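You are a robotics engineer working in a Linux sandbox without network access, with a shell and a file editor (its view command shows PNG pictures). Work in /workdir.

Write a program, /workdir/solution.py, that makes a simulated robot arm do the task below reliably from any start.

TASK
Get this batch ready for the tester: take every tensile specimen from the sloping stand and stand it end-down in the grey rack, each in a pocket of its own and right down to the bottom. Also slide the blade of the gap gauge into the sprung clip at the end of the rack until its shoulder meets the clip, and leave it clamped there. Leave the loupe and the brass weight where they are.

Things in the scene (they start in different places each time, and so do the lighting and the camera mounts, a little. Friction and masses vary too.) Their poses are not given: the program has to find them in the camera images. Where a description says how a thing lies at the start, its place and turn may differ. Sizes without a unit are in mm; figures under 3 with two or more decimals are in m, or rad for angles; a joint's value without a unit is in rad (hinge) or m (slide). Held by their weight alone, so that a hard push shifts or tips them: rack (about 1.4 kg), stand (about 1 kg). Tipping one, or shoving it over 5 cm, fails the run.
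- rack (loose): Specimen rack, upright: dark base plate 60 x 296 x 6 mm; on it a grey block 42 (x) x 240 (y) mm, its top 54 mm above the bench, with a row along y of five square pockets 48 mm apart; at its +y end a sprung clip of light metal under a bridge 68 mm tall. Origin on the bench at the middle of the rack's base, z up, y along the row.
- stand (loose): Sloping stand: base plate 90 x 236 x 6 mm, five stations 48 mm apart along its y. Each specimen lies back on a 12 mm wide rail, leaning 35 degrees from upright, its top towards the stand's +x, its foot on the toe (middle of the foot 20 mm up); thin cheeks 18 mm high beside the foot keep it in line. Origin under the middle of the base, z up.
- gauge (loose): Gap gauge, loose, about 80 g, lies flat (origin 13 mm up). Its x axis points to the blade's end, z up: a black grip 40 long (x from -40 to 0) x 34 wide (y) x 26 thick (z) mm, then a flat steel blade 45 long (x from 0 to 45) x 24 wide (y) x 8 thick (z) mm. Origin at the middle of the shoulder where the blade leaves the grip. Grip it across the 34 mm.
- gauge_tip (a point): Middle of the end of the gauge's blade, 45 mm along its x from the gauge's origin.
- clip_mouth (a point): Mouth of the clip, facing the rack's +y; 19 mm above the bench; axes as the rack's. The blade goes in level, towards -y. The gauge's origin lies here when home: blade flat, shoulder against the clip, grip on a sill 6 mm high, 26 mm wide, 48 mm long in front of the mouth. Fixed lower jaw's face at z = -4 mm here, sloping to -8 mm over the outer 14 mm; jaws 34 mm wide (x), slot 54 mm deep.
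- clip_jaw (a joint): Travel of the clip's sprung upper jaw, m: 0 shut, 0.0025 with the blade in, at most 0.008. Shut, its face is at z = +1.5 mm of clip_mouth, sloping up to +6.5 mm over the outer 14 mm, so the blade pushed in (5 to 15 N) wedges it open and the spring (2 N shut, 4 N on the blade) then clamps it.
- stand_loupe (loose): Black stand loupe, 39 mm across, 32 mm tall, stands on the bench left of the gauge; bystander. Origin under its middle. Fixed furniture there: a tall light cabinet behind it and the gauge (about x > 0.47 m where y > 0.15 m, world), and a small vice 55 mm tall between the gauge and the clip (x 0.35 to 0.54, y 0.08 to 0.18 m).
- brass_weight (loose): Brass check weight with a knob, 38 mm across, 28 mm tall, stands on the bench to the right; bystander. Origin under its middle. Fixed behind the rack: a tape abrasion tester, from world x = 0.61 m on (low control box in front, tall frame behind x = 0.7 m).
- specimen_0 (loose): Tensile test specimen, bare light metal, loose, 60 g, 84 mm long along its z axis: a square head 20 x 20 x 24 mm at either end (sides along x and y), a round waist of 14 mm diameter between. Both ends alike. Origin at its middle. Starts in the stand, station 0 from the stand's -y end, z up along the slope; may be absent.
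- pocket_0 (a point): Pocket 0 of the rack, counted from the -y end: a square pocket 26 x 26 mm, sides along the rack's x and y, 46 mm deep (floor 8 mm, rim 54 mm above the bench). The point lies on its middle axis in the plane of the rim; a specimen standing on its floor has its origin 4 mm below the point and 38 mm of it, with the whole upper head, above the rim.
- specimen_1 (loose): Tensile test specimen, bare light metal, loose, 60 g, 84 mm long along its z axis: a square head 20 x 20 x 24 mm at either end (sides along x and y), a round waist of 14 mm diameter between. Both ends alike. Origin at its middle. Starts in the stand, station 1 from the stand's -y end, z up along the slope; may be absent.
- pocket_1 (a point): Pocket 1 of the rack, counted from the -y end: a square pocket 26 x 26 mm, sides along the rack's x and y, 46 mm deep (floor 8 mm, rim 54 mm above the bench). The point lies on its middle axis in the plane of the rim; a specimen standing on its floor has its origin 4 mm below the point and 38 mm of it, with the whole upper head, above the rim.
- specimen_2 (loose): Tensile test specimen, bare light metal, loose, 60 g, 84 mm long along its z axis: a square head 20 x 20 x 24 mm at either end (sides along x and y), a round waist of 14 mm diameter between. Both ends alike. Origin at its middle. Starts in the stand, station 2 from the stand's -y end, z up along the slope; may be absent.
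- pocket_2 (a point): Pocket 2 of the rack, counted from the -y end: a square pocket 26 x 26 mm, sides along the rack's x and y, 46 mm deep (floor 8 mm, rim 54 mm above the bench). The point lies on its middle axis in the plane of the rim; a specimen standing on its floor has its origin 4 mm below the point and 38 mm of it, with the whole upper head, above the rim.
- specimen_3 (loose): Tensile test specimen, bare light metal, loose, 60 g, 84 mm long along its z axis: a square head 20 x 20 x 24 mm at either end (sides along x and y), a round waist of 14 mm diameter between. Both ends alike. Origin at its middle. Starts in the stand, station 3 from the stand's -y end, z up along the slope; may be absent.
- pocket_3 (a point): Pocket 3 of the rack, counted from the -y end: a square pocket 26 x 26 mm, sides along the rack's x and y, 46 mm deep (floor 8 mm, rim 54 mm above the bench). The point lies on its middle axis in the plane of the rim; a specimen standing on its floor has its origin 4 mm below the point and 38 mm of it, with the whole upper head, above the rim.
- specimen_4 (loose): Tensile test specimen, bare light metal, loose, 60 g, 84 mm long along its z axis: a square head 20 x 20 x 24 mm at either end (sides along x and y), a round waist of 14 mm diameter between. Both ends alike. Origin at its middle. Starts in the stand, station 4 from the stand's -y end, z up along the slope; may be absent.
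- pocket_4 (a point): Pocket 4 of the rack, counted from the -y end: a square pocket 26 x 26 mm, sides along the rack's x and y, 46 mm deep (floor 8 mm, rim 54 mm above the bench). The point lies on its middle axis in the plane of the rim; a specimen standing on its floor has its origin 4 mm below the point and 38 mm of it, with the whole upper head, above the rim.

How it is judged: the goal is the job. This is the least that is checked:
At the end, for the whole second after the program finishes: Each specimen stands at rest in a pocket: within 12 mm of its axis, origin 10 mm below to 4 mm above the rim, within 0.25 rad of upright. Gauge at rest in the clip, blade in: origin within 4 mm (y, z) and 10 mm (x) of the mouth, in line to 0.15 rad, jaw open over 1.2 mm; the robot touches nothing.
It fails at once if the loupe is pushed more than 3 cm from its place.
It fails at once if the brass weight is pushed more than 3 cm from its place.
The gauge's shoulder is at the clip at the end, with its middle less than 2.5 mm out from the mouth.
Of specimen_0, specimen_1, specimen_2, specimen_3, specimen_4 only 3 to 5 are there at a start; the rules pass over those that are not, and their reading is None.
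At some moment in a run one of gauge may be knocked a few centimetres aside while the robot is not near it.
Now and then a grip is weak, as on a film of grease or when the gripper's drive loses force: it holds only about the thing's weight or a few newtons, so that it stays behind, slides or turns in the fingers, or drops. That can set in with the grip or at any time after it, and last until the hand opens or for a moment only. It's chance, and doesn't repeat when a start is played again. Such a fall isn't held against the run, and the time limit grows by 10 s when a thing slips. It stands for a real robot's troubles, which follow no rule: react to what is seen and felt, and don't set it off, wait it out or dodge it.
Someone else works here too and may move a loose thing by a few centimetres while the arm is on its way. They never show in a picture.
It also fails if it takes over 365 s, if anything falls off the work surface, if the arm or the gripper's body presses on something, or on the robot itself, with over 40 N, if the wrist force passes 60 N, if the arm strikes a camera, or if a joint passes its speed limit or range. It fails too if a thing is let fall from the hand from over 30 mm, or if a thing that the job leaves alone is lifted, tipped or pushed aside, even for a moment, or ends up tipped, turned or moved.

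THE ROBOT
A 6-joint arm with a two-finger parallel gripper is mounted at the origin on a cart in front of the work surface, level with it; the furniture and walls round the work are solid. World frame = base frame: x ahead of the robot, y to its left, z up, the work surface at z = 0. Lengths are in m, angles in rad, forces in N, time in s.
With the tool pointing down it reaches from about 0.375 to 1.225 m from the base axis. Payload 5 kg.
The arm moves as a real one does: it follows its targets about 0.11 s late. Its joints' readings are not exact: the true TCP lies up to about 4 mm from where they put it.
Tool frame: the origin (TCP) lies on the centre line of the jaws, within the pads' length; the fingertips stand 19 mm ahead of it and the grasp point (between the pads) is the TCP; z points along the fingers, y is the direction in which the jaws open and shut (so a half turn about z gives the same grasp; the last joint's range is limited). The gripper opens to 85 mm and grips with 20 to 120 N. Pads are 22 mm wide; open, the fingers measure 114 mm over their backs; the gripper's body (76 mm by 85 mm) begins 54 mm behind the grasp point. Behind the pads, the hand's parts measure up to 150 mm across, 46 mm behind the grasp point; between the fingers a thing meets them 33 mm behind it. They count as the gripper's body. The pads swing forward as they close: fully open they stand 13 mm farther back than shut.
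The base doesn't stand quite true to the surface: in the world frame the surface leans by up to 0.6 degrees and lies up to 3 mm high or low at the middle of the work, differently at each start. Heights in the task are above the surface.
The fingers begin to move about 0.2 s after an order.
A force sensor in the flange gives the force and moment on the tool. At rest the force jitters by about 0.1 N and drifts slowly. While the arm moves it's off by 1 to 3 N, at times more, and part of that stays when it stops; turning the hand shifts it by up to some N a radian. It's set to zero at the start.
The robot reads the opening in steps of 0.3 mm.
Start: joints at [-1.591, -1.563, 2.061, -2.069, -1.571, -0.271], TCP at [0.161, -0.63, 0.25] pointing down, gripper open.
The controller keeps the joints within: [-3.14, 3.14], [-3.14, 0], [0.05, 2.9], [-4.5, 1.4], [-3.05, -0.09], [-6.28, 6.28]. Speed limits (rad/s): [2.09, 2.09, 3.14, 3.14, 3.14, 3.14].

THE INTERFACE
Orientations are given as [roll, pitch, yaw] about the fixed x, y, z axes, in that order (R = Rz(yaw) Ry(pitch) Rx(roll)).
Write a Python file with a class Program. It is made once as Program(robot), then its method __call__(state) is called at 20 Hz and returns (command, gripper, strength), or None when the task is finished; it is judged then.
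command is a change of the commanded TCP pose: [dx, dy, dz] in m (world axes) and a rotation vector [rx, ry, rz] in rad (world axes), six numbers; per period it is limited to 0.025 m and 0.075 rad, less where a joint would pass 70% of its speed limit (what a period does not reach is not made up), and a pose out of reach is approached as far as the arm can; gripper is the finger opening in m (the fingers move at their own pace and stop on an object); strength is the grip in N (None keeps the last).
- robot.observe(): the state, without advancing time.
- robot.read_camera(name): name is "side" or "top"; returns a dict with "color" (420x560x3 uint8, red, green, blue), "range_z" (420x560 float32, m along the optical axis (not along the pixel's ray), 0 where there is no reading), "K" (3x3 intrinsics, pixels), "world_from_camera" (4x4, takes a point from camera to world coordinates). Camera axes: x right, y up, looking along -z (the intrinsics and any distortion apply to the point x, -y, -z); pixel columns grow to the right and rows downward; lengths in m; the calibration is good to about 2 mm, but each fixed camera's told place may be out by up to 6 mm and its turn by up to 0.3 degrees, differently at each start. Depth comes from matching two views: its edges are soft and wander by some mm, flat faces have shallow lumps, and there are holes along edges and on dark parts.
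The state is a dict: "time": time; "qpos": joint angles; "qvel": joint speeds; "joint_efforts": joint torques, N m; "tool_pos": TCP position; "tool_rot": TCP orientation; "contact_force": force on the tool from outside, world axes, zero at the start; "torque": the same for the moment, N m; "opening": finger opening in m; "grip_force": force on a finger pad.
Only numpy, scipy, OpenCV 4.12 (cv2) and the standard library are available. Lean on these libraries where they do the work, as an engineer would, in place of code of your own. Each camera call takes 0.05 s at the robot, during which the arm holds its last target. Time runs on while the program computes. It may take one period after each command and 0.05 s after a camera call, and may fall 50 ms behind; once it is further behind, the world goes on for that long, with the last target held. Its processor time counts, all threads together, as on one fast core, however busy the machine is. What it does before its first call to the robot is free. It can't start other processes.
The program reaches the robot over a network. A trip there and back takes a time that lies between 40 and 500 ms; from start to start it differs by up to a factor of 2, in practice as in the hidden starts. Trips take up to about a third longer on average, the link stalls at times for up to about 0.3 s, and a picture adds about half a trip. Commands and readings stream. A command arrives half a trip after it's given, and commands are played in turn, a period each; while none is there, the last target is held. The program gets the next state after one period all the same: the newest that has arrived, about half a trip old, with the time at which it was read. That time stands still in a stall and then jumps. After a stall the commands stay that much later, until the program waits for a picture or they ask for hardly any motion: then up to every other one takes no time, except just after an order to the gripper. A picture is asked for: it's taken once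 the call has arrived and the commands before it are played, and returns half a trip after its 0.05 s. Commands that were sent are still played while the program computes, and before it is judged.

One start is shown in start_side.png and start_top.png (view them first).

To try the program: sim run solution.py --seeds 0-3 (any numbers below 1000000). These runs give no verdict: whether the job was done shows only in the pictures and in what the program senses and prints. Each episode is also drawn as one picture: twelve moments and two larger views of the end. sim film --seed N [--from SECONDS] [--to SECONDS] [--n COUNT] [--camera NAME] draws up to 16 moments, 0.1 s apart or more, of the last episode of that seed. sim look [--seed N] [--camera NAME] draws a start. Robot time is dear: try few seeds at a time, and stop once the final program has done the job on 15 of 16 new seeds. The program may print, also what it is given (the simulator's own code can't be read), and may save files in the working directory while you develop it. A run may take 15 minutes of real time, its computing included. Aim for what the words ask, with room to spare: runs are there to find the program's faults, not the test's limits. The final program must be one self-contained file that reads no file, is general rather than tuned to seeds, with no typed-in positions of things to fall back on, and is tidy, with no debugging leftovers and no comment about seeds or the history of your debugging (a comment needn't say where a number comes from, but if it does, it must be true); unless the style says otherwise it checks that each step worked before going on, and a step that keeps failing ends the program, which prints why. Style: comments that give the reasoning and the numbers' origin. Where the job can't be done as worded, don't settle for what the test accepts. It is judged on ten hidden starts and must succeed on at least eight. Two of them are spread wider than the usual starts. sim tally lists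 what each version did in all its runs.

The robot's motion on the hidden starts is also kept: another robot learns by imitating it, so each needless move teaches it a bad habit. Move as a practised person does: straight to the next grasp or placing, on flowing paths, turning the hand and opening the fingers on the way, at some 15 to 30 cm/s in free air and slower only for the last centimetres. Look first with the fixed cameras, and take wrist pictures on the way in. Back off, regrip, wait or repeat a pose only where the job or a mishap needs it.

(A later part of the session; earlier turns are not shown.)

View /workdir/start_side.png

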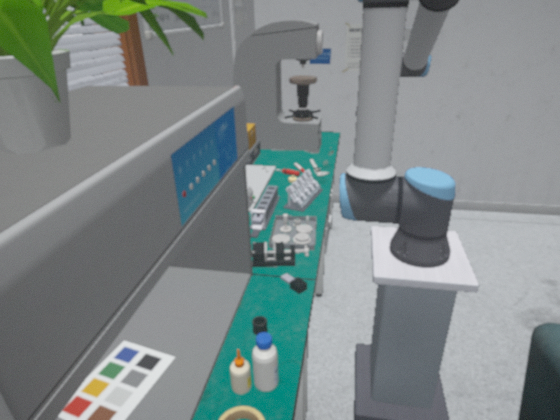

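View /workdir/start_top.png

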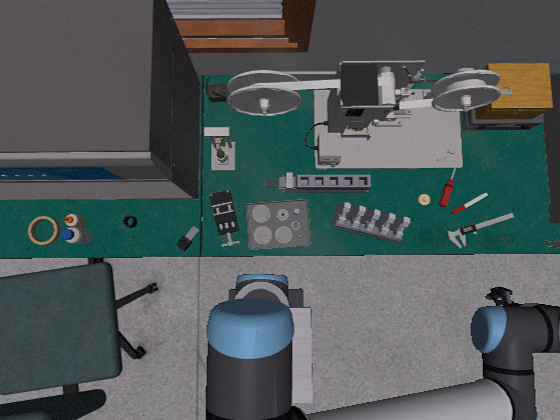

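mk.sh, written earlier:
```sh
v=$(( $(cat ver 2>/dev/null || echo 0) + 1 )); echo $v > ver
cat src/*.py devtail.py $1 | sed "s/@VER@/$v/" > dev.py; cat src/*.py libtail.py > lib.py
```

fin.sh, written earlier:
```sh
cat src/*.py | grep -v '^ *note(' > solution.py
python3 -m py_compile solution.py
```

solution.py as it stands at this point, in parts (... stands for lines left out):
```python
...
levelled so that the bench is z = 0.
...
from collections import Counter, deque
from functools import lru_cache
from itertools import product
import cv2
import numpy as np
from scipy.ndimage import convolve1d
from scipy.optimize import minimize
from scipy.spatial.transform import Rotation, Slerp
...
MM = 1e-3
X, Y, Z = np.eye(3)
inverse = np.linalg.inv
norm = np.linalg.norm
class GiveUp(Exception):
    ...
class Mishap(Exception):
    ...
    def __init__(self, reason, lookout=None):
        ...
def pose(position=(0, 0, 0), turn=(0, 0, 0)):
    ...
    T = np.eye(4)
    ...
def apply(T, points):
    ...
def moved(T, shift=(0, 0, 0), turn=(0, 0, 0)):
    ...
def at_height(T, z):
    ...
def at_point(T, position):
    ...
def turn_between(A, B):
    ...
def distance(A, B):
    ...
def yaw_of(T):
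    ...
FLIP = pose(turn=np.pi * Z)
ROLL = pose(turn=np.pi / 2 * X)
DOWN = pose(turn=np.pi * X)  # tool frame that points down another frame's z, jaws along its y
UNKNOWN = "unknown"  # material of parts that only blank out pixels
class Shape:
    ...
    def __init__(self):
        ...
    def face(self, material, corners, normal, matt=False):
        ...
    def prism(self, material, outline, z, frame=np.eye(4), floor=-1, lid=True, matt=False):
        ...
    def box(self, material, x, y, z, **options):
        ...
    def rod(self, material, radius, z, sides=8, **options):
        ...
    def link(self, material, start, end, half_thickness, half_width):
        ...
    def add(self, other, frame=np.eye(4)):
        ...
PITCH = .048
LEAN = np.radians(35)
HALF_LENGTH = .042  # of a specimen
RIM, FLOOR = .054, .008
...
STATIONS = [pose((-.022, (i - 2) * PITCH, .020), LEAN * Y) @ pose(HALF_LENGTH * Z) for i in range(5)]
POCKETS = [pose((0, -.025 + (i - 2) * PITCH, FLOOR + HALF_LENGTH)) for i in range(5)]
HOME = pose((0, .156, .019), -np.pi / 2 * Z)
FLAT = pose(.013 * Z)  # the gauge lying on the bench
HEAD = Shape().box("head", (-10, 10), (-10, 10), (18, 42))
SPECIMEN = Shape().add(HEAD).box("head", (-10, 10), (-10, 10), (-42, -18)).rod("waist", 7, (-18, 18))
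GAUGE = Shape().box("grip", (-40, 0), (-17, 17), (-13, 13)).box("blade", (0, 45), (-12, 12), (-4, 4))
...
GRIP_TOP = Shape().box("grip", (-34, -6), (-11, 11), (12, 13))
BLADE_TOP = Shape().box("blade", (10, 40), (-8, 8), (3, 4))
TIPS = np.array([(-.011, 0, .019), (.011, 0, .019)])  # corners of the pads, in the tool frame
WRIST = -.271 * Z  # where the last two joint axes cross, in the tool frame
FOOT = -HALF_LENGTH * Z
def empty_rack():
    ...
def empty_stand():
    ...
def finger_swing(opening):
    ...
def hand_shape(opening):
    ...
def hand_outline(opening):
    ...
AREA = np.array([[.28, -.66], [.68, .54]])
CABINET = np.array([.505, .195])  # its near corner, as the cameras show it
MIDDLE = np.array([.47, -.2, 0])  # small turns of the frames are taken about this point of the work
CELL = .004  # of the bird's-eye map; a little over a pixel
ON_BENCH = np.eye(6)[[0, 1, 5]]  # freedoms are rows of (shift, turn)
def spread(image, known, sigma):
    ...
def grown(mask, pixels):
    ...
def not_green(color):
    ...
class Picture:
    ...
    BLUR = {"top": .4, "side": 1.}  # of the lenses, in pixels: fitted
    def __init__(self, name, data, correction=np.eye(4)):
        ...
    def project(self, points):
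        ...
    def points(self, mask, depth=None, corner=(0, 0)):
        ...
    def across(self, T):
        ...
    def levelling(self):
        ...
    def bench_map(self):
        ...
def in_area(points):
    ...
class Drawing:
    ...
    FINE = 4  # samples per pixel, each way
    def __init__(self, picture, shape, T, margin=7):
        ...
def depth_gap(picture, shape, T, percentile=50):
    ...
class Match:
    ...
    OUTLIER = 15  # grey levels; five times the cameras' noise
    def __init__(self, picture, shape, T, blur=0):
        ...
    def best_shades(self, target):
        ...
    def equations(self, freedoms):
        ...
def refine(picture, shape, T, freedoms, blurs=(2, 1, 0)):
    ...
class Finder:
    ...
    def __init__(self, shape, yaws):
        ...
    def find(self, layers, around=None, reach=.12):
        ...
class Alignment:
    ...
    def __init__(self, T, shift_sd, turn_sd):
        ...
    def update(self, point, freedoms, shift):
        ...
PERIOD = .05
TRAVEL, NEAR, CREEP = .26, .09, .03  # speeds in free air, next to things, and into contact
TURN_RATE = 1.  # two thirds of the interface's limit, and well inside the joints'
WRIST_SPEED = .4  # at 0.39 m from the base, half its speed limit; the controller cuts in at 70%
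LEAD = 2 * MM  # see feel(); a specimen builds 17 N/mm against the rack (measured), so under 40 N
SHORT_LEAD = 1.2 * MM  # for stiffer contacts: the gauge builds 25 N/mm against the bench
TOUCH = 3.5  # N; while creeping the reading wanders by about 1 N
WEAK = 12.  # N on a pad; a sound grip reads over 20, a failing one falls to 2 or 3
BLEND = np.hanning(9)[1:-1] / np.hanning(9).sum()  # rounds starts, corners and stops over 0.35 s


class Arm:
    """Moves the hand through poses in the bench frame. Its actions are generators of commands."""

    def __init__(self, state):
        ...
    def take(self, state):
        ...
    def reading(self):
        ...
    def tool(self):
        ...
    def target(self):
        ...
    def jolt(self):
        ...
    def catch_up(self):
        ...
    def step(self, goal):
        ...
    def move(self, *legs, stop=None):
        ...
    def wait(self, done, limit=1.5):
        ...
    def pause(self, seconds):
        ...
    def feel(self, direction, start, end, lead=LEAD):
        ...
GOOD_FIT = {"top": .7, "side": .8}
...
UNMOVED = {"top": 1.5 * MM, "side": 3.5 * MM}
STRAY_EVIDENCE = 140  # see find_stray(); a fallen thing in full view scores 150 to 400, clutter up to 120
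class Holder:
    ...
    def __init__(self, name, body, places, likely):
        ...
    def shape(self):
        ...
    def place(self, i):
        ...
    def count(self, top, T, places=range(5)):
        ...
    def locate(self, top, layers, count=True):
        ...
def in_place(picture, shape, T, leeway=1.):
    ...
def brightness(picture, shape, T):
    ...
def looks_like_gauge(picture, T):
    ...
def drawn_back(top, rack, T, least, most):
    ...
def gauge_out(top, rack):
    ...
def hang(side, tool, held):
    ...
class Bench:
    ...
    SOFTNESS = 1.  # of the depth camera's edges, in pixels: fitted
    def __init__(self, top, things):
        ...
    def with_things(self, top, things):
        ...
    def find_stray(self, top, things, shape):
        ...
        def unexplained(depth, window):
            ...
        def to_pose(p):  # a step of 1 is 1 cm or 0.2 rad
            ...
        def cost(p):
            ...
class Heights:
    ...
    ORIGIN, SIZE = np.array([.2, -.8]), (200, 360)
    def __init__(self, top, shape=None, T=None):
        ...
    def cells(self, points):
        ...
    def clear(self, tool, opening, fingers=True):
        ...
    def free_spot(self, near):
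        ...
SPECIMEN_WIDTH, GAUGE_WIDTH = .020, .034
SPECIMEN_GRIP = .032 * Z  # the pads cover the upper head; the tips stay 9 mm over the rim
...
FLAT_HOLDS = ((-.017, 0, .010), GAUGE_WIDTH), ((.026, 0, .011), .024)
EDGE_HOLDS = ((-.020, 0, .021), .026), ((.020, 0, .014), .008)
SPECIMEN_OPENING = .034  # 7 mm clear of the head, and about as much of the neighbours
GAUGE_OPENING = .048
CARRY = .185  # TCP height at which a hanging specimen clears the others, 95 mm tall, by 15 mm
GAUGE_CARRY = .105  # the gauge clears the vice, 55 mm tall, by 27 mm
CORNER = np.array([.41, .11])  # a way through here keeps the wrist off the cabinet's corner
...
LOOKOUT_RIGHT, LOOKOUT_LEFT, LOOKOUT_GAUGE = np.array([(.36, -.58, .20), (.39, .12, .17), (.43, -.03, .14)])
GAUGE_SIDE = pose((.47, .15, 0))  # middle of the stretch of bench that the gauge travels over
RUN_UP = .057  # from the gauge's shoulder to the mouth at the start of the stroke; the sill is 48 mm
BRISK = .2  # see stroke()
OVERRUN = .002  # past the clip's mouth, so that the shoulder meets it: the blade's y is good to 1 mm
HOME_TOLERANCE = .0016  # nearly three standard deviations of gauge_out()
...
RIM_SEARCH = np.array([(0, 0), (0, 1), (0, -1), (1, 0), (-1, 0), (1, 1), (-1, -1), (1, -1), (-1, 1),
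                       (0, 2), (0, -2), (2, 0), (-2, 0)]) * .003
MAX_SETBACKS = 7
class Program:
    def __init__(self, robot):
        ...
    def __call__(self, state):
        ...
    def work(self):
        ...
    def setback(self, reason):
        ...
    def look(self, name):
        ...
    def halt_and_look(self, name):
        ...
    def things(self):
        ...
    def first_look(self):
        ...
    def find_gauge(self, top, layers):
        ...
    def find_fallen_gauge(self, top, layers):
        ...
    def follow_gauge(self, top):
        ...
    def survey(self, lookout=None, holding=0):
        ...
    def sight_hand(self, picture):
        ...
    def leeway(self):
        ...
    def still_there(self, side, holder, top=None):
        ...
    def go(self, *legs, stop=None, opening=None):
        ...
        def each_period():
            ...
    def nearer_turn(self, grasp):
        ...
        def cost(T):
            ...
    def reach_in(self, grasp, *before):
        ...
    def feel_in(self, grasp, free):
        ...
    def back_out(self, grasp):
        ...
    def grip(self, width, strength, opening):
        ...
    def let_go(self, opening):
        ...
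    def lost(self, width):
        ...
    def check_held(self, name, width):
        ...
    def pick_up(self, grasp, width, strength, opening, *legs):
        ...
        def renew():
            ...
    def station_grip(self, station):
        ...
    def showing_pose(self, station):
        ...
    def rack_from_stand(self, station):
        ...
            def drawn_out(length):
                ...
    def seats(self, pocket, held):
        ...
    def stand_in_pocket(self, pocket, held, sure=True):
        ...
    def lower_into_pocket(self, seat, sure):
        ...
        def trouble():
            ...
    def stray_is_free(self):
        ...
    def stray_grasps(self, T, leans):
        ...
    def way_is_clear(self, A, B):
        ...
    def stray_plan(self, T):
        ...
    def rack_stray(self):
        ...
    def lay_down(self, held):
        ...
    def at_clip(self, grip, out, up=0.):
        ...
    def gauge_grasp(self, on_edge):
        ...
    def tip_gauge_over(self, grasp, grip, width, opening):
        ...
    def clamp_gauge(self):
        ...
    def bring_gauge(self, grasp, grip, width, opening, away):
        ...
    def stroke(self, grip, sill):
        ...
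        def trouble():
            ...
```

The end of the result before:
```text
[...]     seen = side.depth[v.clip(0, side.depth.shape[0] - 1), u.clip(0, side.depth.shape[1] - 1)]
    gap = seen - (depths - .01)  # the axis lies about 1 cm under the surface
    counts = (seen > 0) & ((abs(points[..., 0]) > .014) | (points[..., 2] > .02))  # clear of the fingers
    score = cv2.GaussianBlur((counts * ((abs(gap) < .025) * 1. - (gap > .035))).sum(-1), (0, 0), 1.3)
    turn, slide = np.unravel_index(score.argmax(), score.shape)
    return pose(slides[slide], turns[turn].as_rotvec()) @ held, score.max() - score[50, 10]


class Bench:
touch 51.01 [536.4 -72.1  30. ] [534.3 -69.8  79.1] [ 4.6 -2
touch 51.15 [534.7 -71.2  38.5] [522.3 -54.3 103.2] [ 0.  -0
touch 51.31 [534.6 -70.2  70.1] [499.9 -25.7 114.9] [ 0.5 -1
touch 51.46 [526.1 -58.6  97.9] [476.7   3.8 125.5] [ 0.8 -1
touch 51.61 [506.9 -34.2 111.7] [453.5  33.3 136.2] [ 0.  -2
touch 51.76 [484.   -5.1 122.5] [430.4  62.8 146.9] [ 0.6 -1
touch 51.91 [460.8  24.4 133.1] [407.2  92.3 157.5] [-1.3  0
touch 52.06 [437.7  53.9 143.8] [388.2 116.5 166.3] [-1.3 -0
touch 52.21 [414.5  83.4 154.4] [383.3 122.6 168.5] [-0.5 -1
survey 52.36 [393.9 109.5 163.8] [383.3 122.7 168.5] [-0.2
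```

```bash
cd /workdir; sed -i 's/a failing one falls to 2 or 3/failing ones fell to between 2 and 8/' src/d_arm.py; sh fin.sh; sim run solution.py --seeds 104-109 2>&1 | cut -c1-200
```

```text
seed 104: ran (49.42 s, 1.57 s of it while the program computed)
  peaks (forces smoothed over 0.04 s; joint_speed as a share of its limit): {'wrist_N': 22.28, 'joint_speed': 0.32}; upsets: ['gauge knocked at 28.2 s']
  printed:
    Done: 4 specimens in the rack, the gauge in the clip.
seed 105: ran (54.45 s, 1.35 s of it while the program computed)
  peaks (forces smoothed over 0.04 s; joint_speed as a share of its limit): {'wrist_N': 26.12, 'joint_speed': 0.31}; upsets: ['rack was moved 29 mm at 8.3 s', 'gauge knocked at 52.0 s']
  printed:
    At 9 s: the specimen did not go in
    Done: 4 specimens in the rack, the gauge in the clip.
seed 106: ran (56.78 s, 2.26 s of it while the program computed)
  peaks (forces smoothed over 0.04 s; joint_speed as a share of its limit): {'wrist_N': 20.59, 'joint_speed': 0.3}; upsets: ['gauge knocked at 54.0 s']
  printed:
    At 14 s: weak grip, gripping again
    At 22 s: the rack or the stand has been moved
    Done: 4 specimens in the rack, the gauge in the clip.
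seed 107: ran (61.18 s, 1.65 s of it while the program computed)
  peaks (forces smoothed over 0.04 s; joint_speed as a share of its limit): {'wrist_N': 22.4, 'joint_speed': 0.3}; upsets: ['gauge knocked at 17.8 s']
  printed:
    Done: 5 specimens in the rack, the gauge in the clip.
seed 108: ran (67.5 s, 2.83 s of it while the program computed)
  peaks (forces smoothed over 0.04 s; joint_speed as a share of its limit): {'wrist_N': 20.19, 'joint_speed': 0.29}; upsets: ['rack was moved 27 mm at 7.4 s', 'gauge knocked at 33.5 s']
  printed:
    At 8 s: the rack has been moved
    At 42 s: the rack or the stand has been moved
    Done: 5 specimens in the rack, the gauge in the clip.
seed 109: ran (49.48 s, 1.12 s of it while the program computed)
  peaks (forces smoothed over 0.04 s; joint_speed as a share of its limit): {'wrist_N': 21.76, 'joint_speed': 0.31}
  printed:
    At 15 s: weak grip, gripping again
    At 17 s: weak grip, gripping again
    Done: 3 specimens in the rack, the gauge in the clip.
seed 104 drawn, picture: /workdir/pics/film_59_104.png
seed 105 drawn, picture: /workdir/pics/film_59_105.png
seed 106 drawn, picture: /workdir/pics/film_59_106.png
seed 107 drawn, picture: /workdir/pics/film_59_107.png
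seed 108 drawn, picture: /workdir/pics/film_59_108.png
seed 109 drawn, picture: /workdir/pics/film_59_109.png
6 run
```

```bash
cd /workdir; sh mk.sh; sim run dev.py --seeds 106,108 2>&1 | cut -c1-150 | grep -v "gauge"; v=$(cat ver); for f in logs/*_$v.txt; do echo $f; grep -E "register|in_place|hand|At |TAG fetch" $f | grep -v inhand; done
```

```text
seed 106: ran (55.37 s, 2.35 s of it while the program computed)
  printed:
    /workdir/logs/r3597_18.pkl
    0.2 locate stand [ 404.48 -369.54] -0.061 0.264 1.000 {0, 1, 2, 4}
    0.2 locate rack [ 560.55 -311.11] -0.008 0.182 1.000 set()
    15.8 locate rack [ 560.6  -311.04] -0.008 0.213 0.529 {0}
    At 16 s: the rack has been moved
    17.9 locate rack [ 560.55 -311.12] -0.008 0.189 1.000 {0}
    17.9 locate stand [ 404.43 -369.54] -0.061 0.260 1.000 {2, 4}
    17.9 edge 350.036 623.451
    47.3 sag 2.308 7.000
    49.5 touch True 0.107 39.584
    53.5 locate rack [ 560.23 -314.71] -0.009 0.346 1.000 {0, 1, 2, 3}
    53.5 locate stand [ 404.5 -369.5] -0.062 0.253 1.000 set()
seed 108: ran (67.66 s, 2.88 s of it while the program computed)
  peaks (forces smoothed over 0.04 s; joint_speed as a share of its limit): {'wrist_N': 20.83, 'joint_speed': 0.28}; upsets: ['rack was moved 27 mm at
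  printed:
    /workdir/logs/r2580_18.pkl
    0.2 locate stand [ 455.51 -423.19] 0.198 0.281 1.000 {0, 1, 2, 3, 4}
    0.2 locate rack [ 562.49 -164.73] -0.024 0.211 1.000 set()
    8.3 locate rack [ 547.46 -186.26] -0.021 0.321 0.537 set()
    At 8 s: the rack has been moved
    10.6 locate rack [ 547.26 -186.28] -0.024 0.250 1.000 set()
    10.6 locate stand [ 455.39 -423.23] 0.198 0.274 1.000 {1, 2, 3, 4}
    10.6 edge 414.413 575.014
    42.1 locate stand [ 456.14 -423.16] 0.204 0.278 0.218 {4}
    At 42 s: the rack or the stand has been moved
    44.4 locate rack [ 547.41 -186.78] -0.023 0.349 1.000 {0, 1, 2, 3}
    44.4 locate stand [ 455.57 -423.19] 0.199 0.237 1.000 {4}
    44.4 edge 412.457 578.386
    60.0 sag 3.747 1.700
    62.2 touch True 0.119 39.742
    65.9 locate rack [ 547.62 -189.02] -0.024 0.464 1.000 {0, 1, 2, 3, 4}
    65.9 locate stand [ 455.74 -423.15] 0.197 0.229 1.000 set()
seed 106 drawn, picture: /workdir/pics/film_61_106.png
seed 108 drawn, picture: /workdir/pics/film_61_108.png
2 run
logs/r2580_18.txt
0.2 register [ 4.71  0.8  -0.41] 0.263
0.2 register [-0.23  0.84 -1.63] 0.422
0.2 register [ 0.33  0.12 -0.07] 0.398
0.2 TAG fetch 0
3.5 hand top [-0.17 -7.59  2.79] 0.425 0.405
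3.8 hand side [-1.08  0.8  -2.7 ] 0.283 0.897
3.8    in_place [-0.23 -0.21  0.38] 0.263 1.000
3.8    in_place [-0.4   0.13 -0.41] 0.432 0.814
8.0 hand side [-1.16 -0.68  1.14] 0.294 0.774
8.0    in_place [ 0.69 -5.19  9.67] 0.974 0.832
At 8 s: the rack has been moved
13.1 hand side [-0.24 -0.17  0.32] 0.204 0.770
13.1    in_place [-0.62  0.2  -0.61] 0.337 0.964
15.9 TAG fetch 1
17.5 hand side [ 1.08  0.42 -0.63] 0.285 0.751
17.5    in_place [-0.16  0.92 -2.02] 0.297 0.998
17.5    in_place [-0.33  0.29 -0.66] 0.346 0.957
21.2 hand side [-0.2  -0.21  0.44] 0.246 0.771
21.2    in_place [-0.57  0.27 -0.72] 0.323 0.948
24.0 TAG fetch 2
25.6 hand side [ 1.28  0.47 -0.68] 0.361 0.740
25.6    in_place [-0.61  0.99 -2.31] 0.267 0.985
25.6    in_place [-0.52  0.28 -0.73] 0.407 0.960
29.3 hand side [-0.72 -0.4   0.62] 0.332 0.778
29.3    in_place [-0.59  0.19 -0.58] 0.306 0.942
32.1 TAG fetch 3
33.7 hand side [ 1.07  0.34 -0.42] 0.288 0.754
33.7    in_place [-0.86  1.24 -2.92] 0.253 0.961
33.7    in_place [-0.49  0.21 -0.59] 0.379 0.960
37.4 hand side [-0.11 -0.33  0.74] 0.365 0.785
37.4    in_place [-0.44  0.15 -0.45] 0.291 0.938
40.2 TAG fetch 4
41.8 hand side [ 0.91  0.57 -1.01] 0.367 0.750
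41.8    in_place [-2.18  2.06 -5.06] 0.263 0.919
At 42 s: the rack or the stand has been moved
44.4 TAG fetch 4
47.0 hand side [ 0.37  0.16 -0.25] 0.366 0.749
47.0    in_place [-1.33  1.31 -3.2 ] 0.266 0.923
47.0    in_place [-0.6   0.35 -0.89] 0.429 0.969
50.7 hand side [ 0.12 -0.31  0.79] 0.320 0.705
50.7    in_place [-0.51  0.25 -0.67] 0.345 0.938
53.3    in_place [ 0.01 -0.17 -0.03] 0.272 1.000
56.0 hand side [ 2.59  1.02 -0.71] 0.490 0.774
56.0    in_place [ 1.55 -0.34  0.91] 0.608 0.905
60.0    in_place [ 0.03 -0.11  0.02] 0.390 0.961
logs/r3597_18.txt
0.2 register [ 3.16  1.32 -2.24] 0.212
0.2 register [3.41 0.42 0.55] 0.483
0.2 register [-2.2  -0.14 -0.4 ] 0.247
0.2 TAG fetch 0
3.4 hand top [-1.19 -8.85  2.81] 0.449 0.357
3.9 hand side [-2.22 -0.61  1.  ] 0.324 0.905
3.9    in_place [-1.86  0.05 -0.48] 0.212 1.000
3.9    in_place [ 0.44 -0.24  0.69] 0.397 0.994
7.7 hand side [-1.44 -0.35  0.24] 0.206 0.760
7.7    in_place [1.4  0.16 0.26] 0.472 1.000
10.4 TAG fetch 1
12.0 hand side [ 1.44  0.33 -0.43] 0.310 0.855
12.0    in_place [-2.05  0.03 -0.48] 0.192 0.999
12.0    in_place [ 0.98 -0.82  2.11] 0.459 1.000
15.5 hand side [-0.71 -0.36  0.64] 0.193 0.761
15.5    in_place [ 0.68 -2.38  5.21] 0.509 0.978
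At 16 s: the rack has been moved
20.4 hand side [-0.74 -0.27  0.37] 0.196 0.764
20.4    in_place [ 0.95 -0.51  1.46] 0.465 0.990
23.1 TAG fetch 2
24.7 hand side [ 1.35  0.44 -0.72] 0.350 0.859
24.7    in_place [-2.17 -0.03 -0.38] 0.173 1.000
24.7    in_place [-0.07 -0.31  0.61] 0.431 1.000
28.3 hand side [-0.64 -0.21  0.25] 0.236 0.768
28.3    in_place [-0.64 -0.32  0.4 ] 0.411 0.961
31.1 TAG fetch 4
32.7 hand side [ 1.65  0.49 -0.64] 0.421 0.838
32.7    in_place [-2.79  0.02 -0.6 ] 0.225 1.000
32.7    in_place [ 1.47  0.45 -0.31] 0.397 0.968
36.2 hand side [-0.73 -0.22  0.21] 0.287 0.780
36.2    in_place [-1.26 -0.43  0.37] 0.399 0.967
39.0    in_place [ 0.02 -0.05 -0.01] 0.229 1.000
42.4 hand side [ 1.3   0.65 -0.58] 0.361 0.774
42.4    in_place [-0.39 -0.15  0.1 ] 0.208 0.926
47.3    in_place [-0.1  -0.13  0.  ] 0.235 0.971
```

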